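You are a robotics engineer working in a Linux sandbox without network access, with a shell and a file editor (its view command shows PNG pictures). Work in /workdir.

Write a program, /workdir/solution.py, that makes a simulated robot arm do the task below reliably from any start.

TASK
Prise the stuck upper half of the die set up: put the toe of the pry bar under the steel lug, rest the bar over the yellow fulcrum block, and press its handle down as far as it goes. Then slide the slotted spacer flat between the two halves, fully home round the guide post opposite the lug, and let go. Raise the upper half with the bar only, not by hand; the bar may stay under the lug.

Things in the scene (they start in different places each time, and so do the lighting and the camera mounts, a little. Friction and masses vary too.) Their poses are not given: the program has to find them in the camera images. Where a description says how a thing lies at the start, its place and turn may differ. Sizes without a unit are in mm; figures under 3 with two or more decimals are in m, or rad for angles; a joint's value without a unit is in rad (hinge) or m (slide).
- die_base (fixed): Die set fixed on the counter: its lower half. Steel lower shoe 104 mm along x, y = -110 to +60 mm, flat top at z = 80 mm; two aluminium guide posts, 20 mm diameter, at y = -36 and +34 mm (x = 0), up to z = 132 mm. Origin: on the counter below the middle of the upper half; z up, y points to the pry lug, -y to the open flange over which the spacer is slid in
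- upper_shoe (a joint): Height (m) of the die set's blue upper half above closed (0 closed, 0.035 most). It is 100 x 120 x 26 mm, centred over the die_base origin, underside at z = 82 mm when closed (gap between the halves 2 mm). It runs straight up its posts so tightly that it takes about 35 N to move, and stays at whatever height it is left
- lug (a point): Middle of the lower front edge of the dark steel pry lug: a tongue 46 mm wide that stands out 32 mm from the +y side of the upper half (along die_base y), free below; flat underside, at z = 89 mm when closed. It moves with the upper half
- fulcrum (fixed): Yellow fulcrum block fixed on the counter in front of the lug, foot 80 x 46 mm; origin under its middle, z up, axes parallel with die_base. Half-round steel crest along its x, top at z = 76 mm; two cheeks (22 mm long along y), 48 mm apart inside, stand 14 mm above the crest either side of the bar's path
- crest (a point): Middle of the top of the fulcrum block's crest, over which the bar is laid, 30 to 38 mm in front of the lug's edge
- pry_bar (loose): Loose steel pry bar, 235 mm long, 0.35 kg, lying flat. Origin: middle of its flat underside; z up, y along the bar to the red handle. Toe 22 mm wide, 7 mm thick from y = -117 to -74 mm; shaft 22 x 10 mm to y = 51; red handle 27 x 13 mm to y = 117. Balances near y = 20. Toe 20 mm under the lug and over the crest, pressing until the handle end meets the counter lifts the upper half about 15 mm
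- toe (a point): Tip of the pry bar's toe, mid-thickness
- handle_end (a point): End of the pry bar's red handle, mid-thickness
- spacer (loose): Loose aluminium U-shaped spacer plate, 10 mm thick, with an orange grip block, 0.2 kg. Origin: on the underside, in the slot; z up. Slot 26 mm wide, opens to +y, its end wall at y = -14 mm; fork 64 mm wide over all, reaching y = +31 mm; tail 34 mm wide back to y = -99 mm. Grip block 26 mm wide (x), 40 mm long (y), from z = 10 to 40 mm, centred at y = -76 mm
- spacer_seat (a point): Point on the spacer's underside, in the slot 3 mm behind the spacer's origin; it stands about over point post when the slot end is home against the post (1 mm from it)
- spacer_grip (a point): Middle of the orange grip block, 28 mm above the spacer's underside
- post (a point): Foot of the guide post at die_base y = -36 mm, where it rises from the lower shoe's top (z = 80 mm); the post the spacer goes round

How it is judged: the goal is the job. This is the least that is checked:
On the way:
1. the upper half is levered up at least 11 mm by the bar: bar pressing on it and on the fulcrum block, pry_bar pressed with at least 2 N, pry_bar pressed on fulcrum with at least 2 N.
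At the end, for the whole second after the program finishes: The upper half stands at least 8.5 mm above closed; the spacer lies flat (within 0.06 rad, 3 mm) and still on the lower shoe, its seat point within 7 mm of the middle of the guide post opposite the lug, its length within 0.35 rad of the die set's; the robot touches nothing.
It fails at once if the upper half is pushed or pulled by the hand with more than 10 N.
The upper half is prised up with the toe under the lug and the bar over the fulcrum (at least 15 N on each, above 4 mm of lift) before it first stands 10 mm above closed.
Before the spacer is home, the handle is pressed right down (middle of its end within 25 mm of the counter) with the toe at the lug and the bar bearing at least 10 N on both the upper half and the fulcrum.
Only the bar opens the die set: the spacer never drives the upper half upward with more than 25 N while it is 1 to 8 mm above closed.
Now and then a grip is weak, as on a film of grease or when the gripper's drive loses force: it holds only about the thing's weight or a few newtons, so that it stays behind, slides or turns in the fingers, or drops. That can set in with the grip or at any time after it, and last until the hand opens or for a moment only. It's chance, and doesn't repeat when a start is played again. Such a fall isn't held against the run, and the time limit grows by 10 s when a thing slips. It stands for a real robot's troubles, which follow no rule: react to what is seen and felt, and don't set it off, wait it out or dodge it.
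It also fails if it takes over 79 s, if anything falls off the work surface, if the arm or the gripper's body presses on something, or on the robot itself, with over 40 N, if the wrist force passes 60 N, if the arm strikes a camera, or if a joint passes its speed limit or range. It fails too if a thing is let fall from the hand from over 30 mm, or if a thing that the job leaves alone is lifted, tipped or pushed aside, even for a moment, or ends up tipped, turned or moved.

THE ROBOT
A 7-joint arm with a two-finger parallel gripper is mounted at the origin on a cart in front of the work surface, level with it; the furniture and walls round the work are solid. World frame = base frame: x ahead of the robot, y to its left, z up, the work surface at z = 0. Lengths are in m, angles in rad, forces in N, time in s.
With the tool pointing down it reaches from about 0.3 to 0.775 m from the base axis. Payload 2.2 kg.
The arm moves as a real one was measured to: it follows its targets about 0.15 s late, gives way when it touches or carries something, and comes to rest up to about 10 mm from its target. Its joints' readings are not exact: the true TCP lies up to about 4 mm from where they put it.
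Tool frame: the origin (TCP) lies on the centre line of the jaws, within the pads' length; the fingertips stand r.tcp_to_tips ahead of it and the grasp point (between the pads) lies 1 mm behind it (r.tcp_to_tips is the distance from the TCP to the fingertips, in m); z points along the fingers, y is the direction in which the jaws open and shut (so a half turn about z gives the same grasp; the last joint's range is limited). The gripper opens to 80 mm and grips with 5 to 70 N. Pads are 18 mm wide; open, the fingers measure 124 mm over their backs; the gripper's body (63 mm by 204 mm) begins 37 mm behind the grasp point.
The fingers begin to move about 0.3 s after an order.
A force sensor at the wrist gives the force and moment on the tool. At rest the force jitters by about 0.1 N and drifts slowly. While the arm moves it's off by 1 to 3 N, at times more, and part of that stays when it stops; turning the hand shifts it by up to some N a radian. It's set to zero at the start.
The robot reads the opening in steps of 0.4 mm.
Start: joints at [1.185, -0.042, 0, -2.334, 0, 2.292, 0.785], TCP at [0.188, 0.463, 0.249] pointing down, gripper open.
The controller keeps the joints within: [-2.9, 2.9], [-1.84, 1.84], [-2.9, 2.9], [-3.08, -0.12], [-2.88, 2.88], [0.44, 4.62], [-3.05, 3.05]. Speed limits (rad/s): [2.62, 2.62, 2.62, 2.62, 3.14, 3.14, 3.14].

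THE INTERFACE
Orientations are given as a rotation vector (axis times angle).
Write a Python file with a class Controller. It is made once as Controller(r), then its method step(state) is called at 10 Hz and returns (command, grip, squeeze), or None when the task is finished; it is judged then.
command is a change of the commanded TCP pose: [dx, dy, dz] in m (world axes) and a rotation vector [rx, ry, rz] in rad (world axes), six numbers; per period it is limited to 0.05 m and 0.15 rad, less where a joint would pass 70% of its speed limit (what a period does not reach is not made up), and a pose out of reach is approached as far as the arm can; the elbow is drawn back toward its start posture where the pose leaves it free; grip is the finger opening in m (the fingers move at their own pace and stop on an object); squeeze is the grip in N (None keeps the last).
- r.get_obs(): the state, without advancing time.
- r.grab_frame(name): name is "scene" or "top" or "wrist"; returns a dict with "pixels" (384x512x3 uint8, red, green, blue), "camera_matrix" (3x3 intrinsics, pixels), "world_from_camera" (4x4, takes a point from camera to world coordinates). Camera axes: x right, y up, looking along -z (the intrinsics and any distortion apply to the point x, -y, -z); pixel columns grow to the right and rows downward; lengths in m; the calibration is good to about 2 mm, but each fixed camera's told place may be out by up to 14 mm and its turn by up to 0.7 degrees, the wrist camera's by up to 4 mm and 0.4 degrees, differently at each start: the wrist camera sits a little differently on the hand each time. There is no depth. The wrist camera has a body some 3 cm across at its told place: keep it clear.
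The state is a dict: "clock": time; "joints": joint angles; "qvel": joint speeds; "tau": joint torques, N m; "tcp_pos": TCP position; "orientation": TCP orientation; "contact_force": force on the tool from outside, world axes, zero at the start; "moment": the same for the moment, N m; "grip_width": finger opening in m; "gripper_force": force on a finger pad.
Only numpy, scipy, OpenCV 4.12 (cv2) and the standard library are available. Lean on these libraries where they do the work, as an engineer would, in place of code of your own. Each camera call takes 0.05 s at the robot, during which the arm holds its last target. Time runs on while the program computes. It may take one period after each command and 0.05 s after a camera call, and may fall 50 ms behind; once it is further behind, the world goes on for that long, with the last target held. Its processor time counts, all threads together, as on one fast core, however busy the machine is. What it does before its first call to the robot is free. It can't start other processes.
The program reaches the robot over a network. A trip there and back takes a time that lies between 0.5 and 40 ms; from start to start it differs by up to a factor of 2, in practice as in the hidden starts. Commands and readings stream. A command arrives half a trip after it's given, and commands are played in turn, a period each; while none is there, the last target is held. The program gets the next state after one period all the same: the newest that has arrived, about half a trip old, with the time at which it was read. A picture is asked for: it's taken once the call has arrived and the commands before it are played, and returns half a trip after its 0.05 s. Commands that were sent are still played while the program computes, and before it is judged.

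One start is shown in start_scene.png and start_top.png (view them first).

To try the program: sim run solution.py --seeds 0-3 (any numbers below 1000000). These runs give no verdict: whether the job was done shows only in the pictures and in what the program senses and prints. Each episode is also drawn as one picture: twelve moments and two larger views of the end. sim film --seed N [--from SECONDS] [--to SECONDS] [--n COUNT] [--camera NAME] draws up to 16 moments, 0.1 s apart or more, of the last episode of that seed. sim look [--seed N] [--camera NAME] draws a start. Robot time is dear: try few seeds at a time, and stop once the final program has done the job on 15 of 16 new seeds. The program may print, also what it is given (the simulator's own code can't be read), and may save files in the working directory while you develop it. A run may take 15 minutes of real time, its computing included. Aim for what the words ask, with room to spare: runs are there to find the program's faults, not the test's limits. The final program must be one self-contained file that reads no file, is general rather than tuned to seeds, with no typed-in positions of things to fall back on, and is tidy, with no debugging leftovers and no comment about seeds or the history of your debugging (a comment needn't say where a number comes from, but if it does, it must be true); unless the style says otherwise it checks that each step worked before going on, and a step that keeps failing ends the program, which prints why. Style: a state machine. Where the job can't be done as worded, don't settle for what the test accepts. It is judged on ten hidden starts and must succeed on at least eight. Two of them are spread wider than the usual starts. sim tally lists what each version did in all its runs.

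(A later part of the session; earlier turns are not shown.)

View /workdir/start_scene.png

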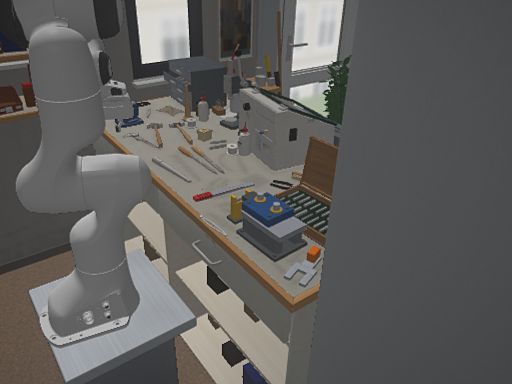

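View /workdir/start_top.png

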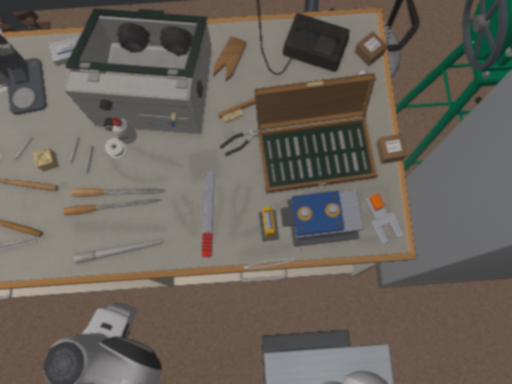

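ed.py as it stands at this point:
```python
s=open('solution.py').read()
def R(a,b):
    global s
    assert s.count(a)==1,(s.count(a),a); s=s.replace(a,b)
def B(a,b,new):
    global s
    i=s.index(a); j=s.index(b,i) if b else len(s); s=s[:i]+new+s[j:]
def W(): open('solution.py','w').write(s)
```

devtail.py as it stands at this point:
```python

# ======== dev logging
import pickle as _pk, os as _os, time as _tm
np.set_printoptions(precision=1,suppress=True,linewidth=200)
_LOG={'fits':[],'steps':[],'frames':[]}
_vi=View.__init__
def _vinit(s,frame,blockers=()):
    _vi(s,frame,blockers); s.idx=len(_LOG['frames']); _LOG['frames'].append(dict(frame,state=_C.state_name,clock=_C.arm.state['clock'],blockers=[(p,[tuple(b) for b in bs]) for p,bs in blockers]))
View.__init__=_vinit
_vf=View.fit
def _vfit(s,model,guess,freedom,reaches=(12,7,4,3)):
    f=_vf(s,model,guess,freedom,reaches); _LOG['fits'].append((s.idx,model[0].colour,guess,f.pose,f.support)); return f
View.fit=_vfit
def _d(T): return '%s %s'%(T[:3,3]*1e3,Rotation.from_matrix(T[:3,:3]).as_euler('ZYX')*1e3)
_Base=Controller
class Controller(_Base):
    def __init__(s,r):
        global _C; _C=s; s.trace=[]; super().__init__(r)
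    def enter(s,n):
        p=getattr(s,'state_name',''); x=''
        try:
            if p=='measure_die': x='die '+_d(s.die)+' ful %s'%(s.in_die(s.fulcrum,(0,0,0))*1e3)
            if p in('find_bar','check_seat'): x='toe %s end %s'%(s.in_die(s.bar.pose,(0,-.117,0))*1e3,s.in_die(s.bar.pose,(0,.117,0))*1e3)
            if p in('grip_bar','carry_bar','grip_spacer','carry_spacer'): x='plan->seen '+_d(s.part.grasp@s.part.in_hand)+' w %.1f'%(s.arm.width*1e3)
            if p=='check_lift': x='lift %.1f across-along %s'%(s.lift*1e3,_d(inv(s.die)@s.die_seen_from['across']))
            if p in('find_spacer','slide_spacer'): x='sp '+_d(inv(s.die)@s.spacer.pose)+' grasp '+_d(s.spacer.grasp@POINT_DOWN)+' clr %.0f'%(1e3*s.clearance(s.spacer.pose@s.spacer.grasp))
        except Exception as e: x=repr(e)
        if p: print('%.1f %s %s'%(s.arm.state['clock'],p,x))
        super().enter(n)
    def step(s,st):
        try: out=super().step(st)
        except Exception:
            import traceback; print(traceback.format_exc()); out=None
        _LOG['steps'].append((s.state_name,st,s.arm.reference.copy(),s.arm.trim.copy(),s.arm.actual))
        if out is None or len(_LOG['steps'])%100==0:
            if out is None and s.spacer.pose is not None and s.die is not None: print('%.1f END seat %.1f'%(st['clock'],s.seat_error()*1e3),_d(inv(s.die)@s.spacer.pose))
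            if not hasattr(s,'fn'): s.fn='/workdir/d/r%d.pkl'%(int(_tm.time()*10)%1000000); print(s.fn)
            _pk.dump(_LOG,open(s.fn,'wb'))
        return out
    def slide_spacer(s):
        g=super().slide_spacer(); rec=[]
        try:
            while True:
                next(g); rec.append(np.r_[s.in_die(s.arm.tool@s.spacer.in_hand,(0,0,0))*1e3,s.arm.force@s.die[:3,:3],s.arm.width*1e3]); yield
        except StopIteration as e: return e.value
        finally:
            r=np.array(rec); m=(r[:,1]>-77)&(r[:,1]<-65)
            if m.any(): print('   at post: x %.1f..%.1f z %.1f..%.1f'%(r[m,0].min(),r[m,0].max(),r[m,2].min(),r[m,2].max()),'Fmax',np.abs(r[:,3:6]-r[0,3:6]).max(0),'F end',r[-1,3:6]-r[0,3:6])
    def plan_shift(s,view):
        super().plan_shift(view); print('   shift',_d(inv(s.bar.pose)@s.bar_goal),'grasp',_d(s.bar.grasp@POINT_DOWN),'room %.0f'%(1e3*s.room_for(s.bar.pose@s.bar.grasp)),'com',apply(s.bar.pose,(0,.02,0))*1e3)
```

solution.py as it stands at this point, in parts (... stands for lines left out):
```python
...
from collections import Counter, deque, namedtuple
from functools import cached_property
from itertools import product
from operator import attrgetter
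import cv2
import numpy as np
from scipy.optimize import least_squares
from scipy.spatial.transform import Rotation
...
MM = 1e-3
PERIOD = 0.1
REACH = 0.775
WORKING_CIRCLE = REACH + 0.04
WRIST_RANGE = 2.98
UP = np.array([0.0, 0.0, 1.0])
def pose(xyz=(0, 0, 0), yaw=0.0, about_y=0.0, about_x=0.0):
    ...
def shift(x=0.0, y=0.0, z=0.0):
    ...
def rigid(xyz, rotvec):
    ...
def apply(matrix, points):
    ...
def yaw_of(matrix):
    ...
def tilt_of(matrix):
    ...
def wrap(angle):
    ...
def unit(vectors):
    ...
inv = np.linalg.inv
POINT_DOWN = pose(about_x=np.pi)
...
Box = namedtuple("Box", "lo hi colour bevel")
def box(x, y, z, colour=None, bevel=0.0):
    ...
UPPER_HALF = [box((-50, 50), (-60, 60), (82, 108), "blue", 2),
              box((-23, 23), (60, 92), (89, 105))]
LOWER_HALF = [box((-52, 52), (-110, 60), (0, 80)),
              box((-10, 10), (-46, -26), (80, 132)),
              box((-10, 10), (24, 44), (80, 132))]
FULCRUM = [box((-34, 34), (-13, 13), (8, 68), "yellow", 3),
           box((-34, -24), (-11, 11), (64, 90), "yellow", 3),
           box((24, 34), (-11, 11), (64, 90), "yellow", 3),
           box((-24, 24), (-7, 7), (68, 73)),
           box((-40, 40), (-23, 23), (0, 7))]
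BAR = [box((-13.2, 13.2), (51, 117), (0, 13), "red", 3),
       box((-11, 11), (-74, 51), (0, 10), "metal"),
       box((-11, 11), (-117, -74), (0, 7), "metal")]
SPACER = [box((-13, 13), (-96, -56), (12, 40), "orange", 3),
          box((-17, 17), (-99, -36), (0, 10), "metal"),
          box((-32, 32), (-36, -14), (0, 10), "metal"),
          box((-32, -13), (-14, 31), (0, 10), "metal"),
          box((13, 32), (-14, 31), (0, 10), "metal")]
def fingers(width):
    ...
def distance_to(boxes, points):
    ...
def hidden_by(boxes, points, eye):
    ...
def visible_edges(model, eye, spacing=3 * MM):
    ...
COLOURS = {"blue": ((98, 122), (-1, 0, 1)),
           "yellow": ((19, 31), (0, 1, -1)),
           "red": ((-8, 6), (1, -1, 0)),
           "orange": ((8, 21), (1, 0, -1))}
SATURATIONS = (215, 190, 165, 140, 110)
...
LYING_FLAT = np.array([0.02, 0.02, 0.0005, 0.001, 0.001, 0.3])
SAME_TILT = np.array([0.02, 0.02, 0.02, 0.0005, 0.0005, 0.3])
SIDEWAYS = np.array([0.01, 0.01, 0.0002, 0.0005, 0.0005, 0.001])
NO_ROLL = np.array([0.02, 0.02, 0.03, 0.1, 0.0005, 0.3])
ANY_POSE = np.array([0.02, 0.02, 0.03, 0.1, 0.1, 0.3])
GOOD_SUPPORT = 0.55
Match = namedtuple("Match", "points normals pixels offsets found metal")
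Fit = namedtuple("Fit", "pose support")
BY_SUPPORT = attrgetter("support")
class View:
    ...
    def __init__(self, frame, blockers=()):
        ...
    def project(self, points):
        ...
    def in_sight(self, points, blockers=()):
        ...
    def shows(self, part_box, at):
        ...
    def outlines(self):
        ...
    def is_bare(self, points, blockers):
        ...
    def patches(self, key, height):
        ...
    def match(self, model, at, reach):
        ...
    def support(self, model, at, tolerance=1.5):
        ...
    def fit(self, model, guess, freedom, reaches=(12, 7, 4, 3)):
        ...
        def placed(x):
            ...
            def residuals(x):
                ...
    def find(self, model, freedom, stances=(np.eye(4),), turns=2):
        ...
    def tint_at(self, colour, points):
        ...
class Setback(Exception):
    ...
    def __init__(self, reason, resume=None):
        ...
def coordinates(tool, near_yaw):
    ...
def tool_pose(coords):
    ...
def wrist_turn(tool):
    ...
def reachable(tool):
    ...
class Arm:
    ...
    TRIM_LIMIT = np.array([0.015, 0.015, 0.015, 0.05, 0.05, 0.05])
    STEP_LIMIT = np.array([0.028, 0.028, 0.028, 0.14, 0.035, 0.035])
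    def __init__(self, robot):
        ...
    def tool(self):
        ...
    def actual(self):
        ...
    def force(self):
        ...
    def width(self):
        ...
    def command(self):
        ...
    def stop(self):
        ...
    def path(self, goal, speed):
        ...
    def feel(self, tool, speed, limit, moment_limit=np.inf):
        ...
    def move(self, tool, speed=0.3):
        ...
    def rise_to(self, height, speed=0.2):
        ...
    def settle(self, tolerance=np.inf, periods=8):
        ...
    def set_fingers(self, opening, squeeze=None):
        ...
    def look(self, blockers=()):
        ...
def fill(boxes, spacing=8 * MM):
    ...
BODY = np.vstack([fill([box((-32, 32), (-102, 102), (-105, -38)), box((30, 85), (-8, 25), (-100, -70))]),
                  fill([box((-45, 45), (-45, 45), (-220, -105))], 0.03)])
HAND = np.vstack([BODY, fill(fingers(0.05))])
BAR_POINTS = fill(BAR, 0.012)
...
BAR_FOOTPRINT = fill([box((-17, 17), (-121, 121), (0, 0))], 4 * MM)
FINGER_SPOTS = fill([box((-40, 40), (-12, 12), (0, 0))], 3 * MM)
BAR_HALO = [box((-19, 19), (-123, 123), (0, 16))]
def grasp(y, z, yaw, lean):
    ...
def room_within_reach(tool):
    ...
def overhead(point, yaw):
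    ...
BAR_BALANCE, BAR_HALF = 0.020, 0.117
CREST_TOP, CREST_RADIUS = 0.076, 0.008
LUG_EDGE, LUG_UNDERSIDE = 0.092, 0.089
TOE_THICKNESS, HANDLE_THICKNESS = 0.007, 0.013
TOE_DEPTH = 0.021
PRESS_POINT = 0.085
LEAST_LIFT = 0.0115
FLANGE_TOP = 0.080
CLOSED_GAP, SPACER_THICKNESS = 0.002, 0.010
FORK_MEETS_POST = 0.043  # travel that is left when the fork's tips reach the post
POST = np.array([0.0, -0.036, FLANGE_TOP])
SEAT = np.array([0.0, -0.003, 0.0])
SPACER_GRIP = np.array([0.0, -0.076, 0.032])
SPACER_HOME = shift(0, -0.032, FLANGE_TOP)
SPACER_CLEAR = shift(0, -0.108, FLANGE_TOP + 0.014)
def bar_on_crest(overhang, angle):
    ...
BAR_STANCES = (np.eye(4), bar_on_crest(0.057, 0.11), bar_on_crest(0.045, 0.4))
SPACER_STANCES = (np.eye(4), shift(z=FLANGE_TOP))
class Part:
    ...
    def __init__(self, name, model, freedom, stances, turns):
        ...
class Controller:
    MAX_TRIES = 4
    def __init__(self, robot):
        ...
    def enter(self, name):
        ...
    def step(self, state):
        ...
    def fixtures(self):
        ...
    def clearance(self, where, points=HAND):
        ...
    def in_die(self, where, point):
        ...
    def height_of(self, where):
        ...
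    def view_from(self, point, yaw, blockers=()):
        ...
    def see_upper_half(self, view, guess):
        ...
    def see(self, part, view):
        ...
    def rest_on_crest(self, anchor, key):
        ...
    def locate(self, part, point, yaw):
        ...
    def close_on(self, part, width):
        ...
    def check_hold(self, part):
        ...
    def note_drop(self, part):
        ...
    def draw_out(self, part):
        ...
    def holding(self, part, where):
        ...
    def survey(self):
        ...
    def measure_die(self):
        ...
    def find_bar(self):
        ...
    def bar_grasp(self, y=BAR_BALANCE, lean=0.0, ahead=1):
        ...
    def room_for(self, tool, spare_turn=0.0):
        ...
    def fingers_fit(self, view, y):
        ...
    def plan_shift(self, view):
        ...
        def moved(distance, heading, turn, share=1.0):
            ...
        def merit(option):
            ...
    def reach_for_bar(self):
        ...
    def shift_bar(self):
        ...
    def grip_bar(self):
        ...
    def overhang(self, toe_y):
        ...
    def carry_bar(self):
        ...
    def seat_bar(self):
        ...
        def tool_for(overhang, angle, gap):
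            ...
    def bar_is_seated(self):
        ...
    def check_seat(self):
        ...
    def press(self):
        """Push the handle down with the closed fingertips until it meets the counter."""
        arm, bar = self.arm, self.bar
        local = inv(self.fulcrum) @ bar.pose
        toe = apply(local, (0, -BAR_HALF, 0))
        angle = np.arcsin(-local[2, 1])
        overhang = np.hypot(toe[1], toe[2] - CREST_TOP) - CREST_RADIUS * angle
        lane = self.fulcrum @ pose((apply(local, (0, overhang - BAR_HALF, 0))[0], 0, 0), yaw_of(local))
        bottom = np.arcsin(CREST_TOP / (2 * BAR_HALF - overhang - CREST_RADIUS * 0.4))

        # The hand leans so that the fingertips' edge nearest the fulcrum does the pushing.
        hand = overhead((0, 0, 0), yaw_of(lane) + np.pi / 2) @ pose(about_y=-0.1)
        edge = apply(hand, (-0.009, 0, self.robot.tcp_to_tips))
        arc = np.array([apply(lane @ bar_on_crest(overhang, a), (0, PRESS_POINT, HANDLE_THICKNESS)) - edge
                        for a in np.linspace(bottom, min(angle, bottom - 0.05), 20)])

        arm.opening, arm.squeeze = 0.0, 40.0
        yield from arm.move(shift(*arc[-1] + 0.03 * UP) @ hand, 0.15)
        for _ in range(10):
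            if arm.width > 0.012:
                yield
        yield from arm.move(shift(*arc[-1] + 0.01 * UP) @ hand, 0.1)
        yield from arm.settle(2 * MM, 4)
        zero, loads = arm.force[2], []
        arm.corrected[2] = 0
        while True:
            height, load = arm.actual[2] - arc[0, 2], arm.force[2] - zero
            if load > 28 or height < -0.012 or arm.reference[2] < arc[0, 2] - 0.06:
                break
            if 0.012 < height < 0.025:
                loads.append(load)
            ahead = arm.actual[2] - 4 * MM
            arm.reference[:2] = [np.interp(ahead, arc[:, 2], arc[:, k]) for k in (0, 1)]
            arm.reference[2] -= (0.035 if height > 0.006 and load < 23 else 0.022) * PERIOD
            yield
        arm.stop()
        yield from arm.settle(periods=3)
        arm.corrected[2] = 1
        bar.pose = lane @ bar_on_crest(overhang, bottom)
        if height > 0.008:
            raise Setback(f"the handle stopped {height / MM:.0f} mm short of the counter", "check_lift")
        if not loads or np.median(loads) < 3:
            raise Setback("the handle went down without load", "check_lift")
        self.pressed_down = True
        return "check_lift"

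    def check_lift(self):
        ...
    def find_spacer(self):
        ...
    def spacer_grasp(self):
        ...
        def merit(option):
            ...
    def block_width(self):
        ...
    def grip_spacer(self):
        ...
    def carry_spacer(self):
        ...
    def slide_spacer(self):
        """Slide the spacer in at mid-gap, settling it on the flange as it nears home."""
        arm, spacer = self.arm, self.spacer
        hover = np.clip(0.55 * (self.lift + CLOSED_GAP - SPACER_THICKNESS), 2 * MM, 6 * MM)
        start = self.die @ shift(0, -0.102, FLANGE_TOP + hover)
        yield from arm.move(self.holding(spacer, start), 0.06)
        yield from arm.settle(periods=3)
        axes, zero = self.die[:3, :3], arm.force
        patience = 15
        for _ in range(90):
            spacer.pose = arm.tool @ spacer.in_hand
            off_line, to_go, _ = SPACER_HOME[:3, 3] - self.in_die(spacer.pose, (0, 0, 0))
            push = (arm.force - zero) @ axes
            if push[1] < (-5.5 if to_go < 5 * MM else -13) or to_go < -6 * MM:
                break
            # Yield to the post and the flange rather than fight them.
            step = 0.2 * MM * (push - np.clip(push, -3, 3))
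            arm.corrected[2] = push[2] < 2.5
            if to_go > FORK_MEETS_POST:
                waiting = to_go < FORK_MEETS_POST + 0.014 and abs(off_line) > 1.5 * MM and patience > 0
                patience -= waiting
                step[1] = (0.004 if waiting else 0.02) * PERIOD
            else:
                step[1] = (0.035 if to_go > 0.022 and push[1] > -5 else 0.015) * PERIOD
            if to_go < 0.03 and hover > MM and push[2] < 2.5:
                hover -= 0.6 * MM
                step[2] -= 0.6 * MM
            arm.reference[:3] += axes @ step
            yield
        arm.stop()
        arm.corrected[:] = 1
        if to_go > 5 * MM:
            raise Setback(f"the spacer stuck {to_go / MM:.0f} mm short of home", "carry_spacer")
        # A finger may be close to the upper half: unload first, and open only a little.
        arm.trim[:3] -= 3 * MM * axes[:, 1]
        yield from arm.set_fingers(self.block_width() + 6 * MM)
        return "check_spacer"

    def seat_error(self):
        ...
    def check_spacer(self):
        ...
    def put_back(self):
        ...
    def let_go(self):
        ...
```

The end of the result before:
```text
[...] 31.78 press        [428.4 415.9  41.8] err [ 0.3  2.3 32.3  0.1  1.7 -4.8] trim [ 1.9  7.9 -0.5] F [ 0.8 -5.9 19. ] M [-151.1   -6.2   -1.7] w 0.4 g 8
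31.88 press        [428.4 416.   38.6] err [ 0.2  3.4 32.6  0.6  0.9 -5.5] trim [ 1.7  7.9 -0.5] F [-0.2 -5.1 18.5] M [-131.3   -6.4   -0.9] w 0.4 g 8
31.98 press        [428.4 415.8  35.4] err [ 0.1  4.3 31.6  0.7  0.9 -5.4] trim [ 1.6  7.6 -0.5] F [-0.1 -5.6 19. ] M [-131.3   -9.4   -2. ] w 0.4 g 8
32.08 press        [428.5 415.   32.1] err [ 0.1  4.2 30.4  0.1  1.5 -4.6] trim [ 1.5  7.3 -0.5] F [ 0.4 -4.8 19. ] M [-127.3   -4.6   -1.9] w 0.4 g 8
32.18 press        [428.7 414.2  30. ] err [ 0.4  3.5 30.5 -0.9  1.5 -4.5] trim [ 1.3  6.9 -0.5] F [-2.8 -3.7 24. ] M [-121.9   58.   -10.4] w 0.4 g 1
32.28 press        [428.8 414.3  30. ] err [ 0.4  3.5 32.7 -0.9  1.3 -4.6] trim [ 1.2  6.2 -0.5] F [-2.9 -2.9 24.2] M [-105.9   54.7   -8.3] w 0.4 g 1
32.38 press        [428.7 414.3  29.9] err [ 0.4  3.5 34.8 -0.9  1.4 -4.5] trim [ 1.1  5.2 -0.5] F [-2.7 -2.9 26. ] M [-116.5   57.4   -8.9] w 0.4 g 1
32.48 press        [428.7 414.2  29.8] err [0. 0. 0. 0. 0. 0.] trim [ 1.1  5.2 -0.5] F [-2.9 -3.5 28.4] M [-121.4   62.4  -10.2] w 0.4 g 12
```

```bash
cd /workdir; python3 - <<'E'
from ed import *
R('''            if load > 28 or height < -0.012''','''            limit = min(np.median(loads) + 10, 40) if loads and height < 0.007 else 40
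            if load > limit or height < -0.012''')
R("(0.035 if height > 0.006 and load < 23 else 0.022)","(0.035 if height > 0.006 and load < 30 else 0.022)")
R('''        # A finger may be close to the upper half: unload first, and open only a little.
        arm.trim[:3] -= 3 * MM * axes[:, 1]
        yield from arm.set_fingers(self.block_width() + 6 * MM)
''','''        # Ease off the post, and open no further than a finger next to the upper half has room for.
        arm.trim[:3] -= 3 * MM * axes[:, 1]
        yield from arm.set_fingers(0.046)
''')
W()
E
sed -i "s/int(_tm.time()\*10)%1000000/int(_tm.time()*1000)%100000000/" devtail.py
cat > inject.py <<'E'
import sys,subprocess
# name, state, seconds into the state, kind
def make(tag,state,t,kind):
    src=open('solution.py').read()+open('devtail.py').read()+f'''
_B2=Controller
class Controller(_B2):
    n=0; left=None; weak=False
    def step(s,st):
        out=super().step(st)
        if out is None: return None
        if s.state_name=={state!r}: s.n+=1
        if s.left is None and s.n>={int(t*10)}: s.left=5; s.w=st['grip_width']; s.weak={kind=='weak'}; print('%.1f INJECT {kind}'%st['clock'])
        if s.weak:
            if out[1]>0.01: s.weak=False; s.left=0
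            return out[0],out[1],5.0
        if s.left: s.left-=1; return out[0],s.w+0.006,out[2]
        return out
'''
    open(f'dev_{tag}.py','w').write(src); return f'dev_{tag}.py'
P=[]
for a in sys.argv[1:]:
    seed,state,t,kind=a.split(':'); P.append((a,subprocess.Popen(['sim','run',make(seed,state,float(t),kind),'--seeds',seed],stdout=subprocess.PIPE,stderr=subprocess.STDOUT,text=True)))
for a,p in P: print('=====',a); print('\n'.join(l[:160] for l in p.communicate()[0].splitlines() if 'plan->seen' not in l))
E
python3 inject.py 300:carry_bar:2.2:drop 301:seat_bar:2.3:drop 302:carry_spacer:2.0:drop 303:slide_spacer:2.0:drop
```

```text
===== 300:carry_bar:2.2:drop
seed 300: ran (84.42 s, 0.62 s of it while the program computed)
  peaks (forces smoothed over 0.04 s; joint_speed as a share of its limit): {'wrist_N': 37.87, 'joint_speed': 0.63}
  printed:
    0.2 survey 
    3.3 measure_die die [496.6  47.7  -1.4] [-74.2  -0.    0.1] ful [  0.1 130.9   0. ]
       shift [ 62.8 -16.9  -0. ] [ 0.  0. -0.] grasp [  0. -60.   8.] [1570.8    0.    -0. ] room 28 com [508.1 257.3  -1.4]
    6.0 find_bar toe [128.2 245.5  -0.1] end [-97.7 184.7  -0. ]
    /workdir/d/r15334806.pkl
    12.5 shift_bar 
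    15.1 find_bar toe [129.3 312.5  -0.1] end [-96.5 250.9  -0.1]
    21.2 INJECT drop
    22.2 s, carry_bar: the bar slipped out of the fingers
    23.9 let_go 
    25.2 find_bar toe [-21.8 179.9  19.5] end [ -82.9  328.1 -151. ]
    29.1 s, grip_bar: ran into something
    30.9 let_go 
    34.1 find_bar toe [ 54.9 148.7   0.3] end [-38.2 363.4   0.3]
    39.0 s, carry_bar: the bar has slipped in the hand
    41.5 put_back 
    43.5 let_go 
    44.6 find_bar toe [ 55.8 148.3  -0. ] end [-38.7 362.4  -0. ]
    55.9 seat_bar 
    57.9 check_seat toe [-2.  68.8 81.7] end [ -1.5 301.9  60.2]
    62.6 press 
    66.1 check_lift lift 22.5 across-along [-3.1  0.5  0. ] [-0.7 -0.1 -0.1]
    68.3 find_spacer sp [  22.3 -243.5    0.7] [1217.3   -0.2    0.3] grasp [  0. -76.  32.] [ 0.  0. -0.] clr 94
       at post: x 1.2..2.2 z 84.0..85.2 Fmax [2.3 8.9 5.2] F end [-0.2 -0.3  2.7]
    80.5 slide_spacer sp [ -1.5 -32.1  82.5] [-0.7 -2.  -3.2] grasp [  0. -76.  32.] [ 0.  0. -0.] clr 1
    Done: the die set is open and the spacer is home.
    83.0 END seat 1.2 [ -1.1 -32.6  79.8] [-6.2 -0.  -0.1]
seed 300 drawn, picture: /workdir/pics/film_25_300.png
1 run
===== 301:seat_bar:2.3:drop
seed 301: stopped at 79.00 s: out of time (79.0 s, 0.84 s of it while the program computed)
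  peaks (forces smoothed over 0.04 s; joint_speed as a share of its limit): {'wrist_N': 30.12, 'joint_speed': 0.45}
  printed:
    0.2 survey 
    3.5 measure_die die [481.5 112.1  -2.6] [-21.3  -0.   -0. ] ful [  0.1 128.5  -0. ]
       shift [ 14.4 -63.4   0. ] [-0.  0.  0.] grasp [  0. -30.   8.] [1570.8    0.    -0. ] room 26 com [585.9 316.2  -2.6]
    6.7 find_bar toe [ 27.  322.2   0. ] end [151.8 124.2   0. ]
    /workdir/d/r15335529.pkl
    12.7 shift_bar 
    15.4 find_bar toe [-18.2 367.2   0. ] end [105.4 168.6   0. ]
    25.8 INJECT drop
    26.8 s, seat_bar: the bar slipped out of the fingers
    26.8 seat_bar 
    28.6 let_go 
    30.1 find_bar toe [ 0.3 86.8 93.9] end [  3.4 301.9   1.8]
    42.4 seat_bar 
    44.0 s, check_seat: the bar is not lying with its toe under the lug
    44.0 check_seat toe [-0.7 83.5 82.1] end [  0.4 315.4  50.6]
    46.0 find_bar toe [-1.  83.8 82.6] end [ -0.2 315.3  48.3]
    57.1 seat_bar 
    58.8 check_seat toe [-3.9 69.8 81.6] end [ -0.6 302.7  59.4]
    63.4 press 
    66.9 check_lift lift 21.3 across-along [ 0.8  4.  -0. ] [ 0.3 -0.1  0. ]
    69.2 find_spacer sp [ -42.3 -305.6    0.6] [-2805.9     0.1     0.1] grasp [  0. -76.  32.] [1570.8    0.    -0. ] clr 60
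seed 301 drawn, picture: /workdir/pics/film_28_301.png
1 run
===== 302:carry_spacer:2.0:drop
seed 302: stopped at 79.00 s: out of time (79.0 s, 6.68 s of it while the program computed)
  peaks (forces smoothed over 0.04 s; joint_speed as a share of its limit): {'wrist_N': 30.4, 'joint_speed': 0.4}
  printed:
    0.2 survey 
    3.3 measure_die die [499.1  57.8  -2.6] [15.6  0.   0.1] ful [ -0.2 126.6   0. ]
       shift [-33.8  -9.   -0. ] [-0.  0. -0.] grasp [  0. -60.   8.] [1570.8    0.    -0. ] room 35 com [650.  325.1  -2.6]
    5.5 find_bar toe [119.7 132.5   0. ] end [180.2 358.6  -0. ]
    /workdir/d/r15334299.pkl
    11.5 shift_bar 
    14.3 find_bar toe [ 81.3 130.7   0.1] end [139.8 357.3   0.1]
    25.6 seat_bar 
    27.6 check_seat toe [-3.5 69.6 81.4] end [ -0.  302.5  59.3]
    32.2 press 
    35.7 check_lift lift 21.0 across-along [-3.3  5.6 -0. ] [ 1.2 -0.1 -0. ]
    37.9 find_spacer sp [ -24.1 -199.3    1. ] [-1125.7     0.2     0.3] grasp [  0. -76.  32.] [ 0.  0. -0.] clr 49
    43.8 INJECT drop
    44.8 s, carry_spacer: the spacer slipped out of the fingers
    46.5 let_go 
    59.4 s, find_spacer: the spacer is not where it was expected
    59.4 find_spacer sp [ 29.3 102.1   2.6] [114.5   0.1  -0.1] grasp [  0. -76.  32.] [ 0.  0. -0.] clr 0
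    68.7 s, find_spacer: the spacer is not where it was expected
    68.7 find_spacer sp [ 29.1 102.2   2.6] [116.5   0.1  -0.1] grasp [  0. -76.  32.] [1570.8    0.    -0. ] clr 0
    78.7 find_spacer sp [54.9 26.9 -0. ] [-1572.3    -0.1    -0.1] grasp [  0. -76.  32.] [ 0.  0. -0.] clr 0
seed 302 drawn, picture: /workdir/pics/film_26_302.png
1 run
===== 303:slide_spacer:2.0:drop
seed 303: ran (45.76 s, 0.35 s of it while the program computed)
  peaks (forces smoothed over 0.04 s; joint_speed as a share of its limit): {'wrist_N': 30.01, 'joint_speed': 0.52}
  printed:
    0.2 survey 
    3.6 measure_die die [471.5 -25.3  -3.1] [-68.4  -0.    0.1] ful [ -0.1 125.6   0. ]
    5.7 find_bar toe [ 72.  174.1   0. ] end [ 26.1 403.6   0. ]
    /workdir/d/r15335527.pkl
    16.6 seat_bar 
    18.6 check_seat toe [ 1.4 68.7 81.9] end [  3.5 301.5  58. ]
    23.2 press 
    26.7 check_lift lift 20.6 across-along [ 0.8 -2.5  0. ] [ 0.4 -0.1  0. ]
    29.3 find_spacer sp [ -36.2 -175.4    1.1] [1705.     0.     0.5] grasp [  0. -76.  32.] [ 0.  0. -0.] clr 18
    38.9 INJECT drop
       at post: x -0.2..1.2 z 86.5..88.2 Fmax [0.6 7.  4.7] F end [ 0.1 -0.2  1.4]
    42.0 slide_spacer sp [  0.2 -32.8  87.6] [ 0.6 -0.9 -1.8] grasp [  0. -76.  32.] [ 0.  0. -0.] clr 2
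    Done: the die set is open and the spacer is home.
    44.4 END seat 1.0 [ -0.9 -32.7  80.1] [-5.8  0.1 -0. ]
seed 303 drawn, picture: /workdir/pics/film_27_303.png
1 run
```

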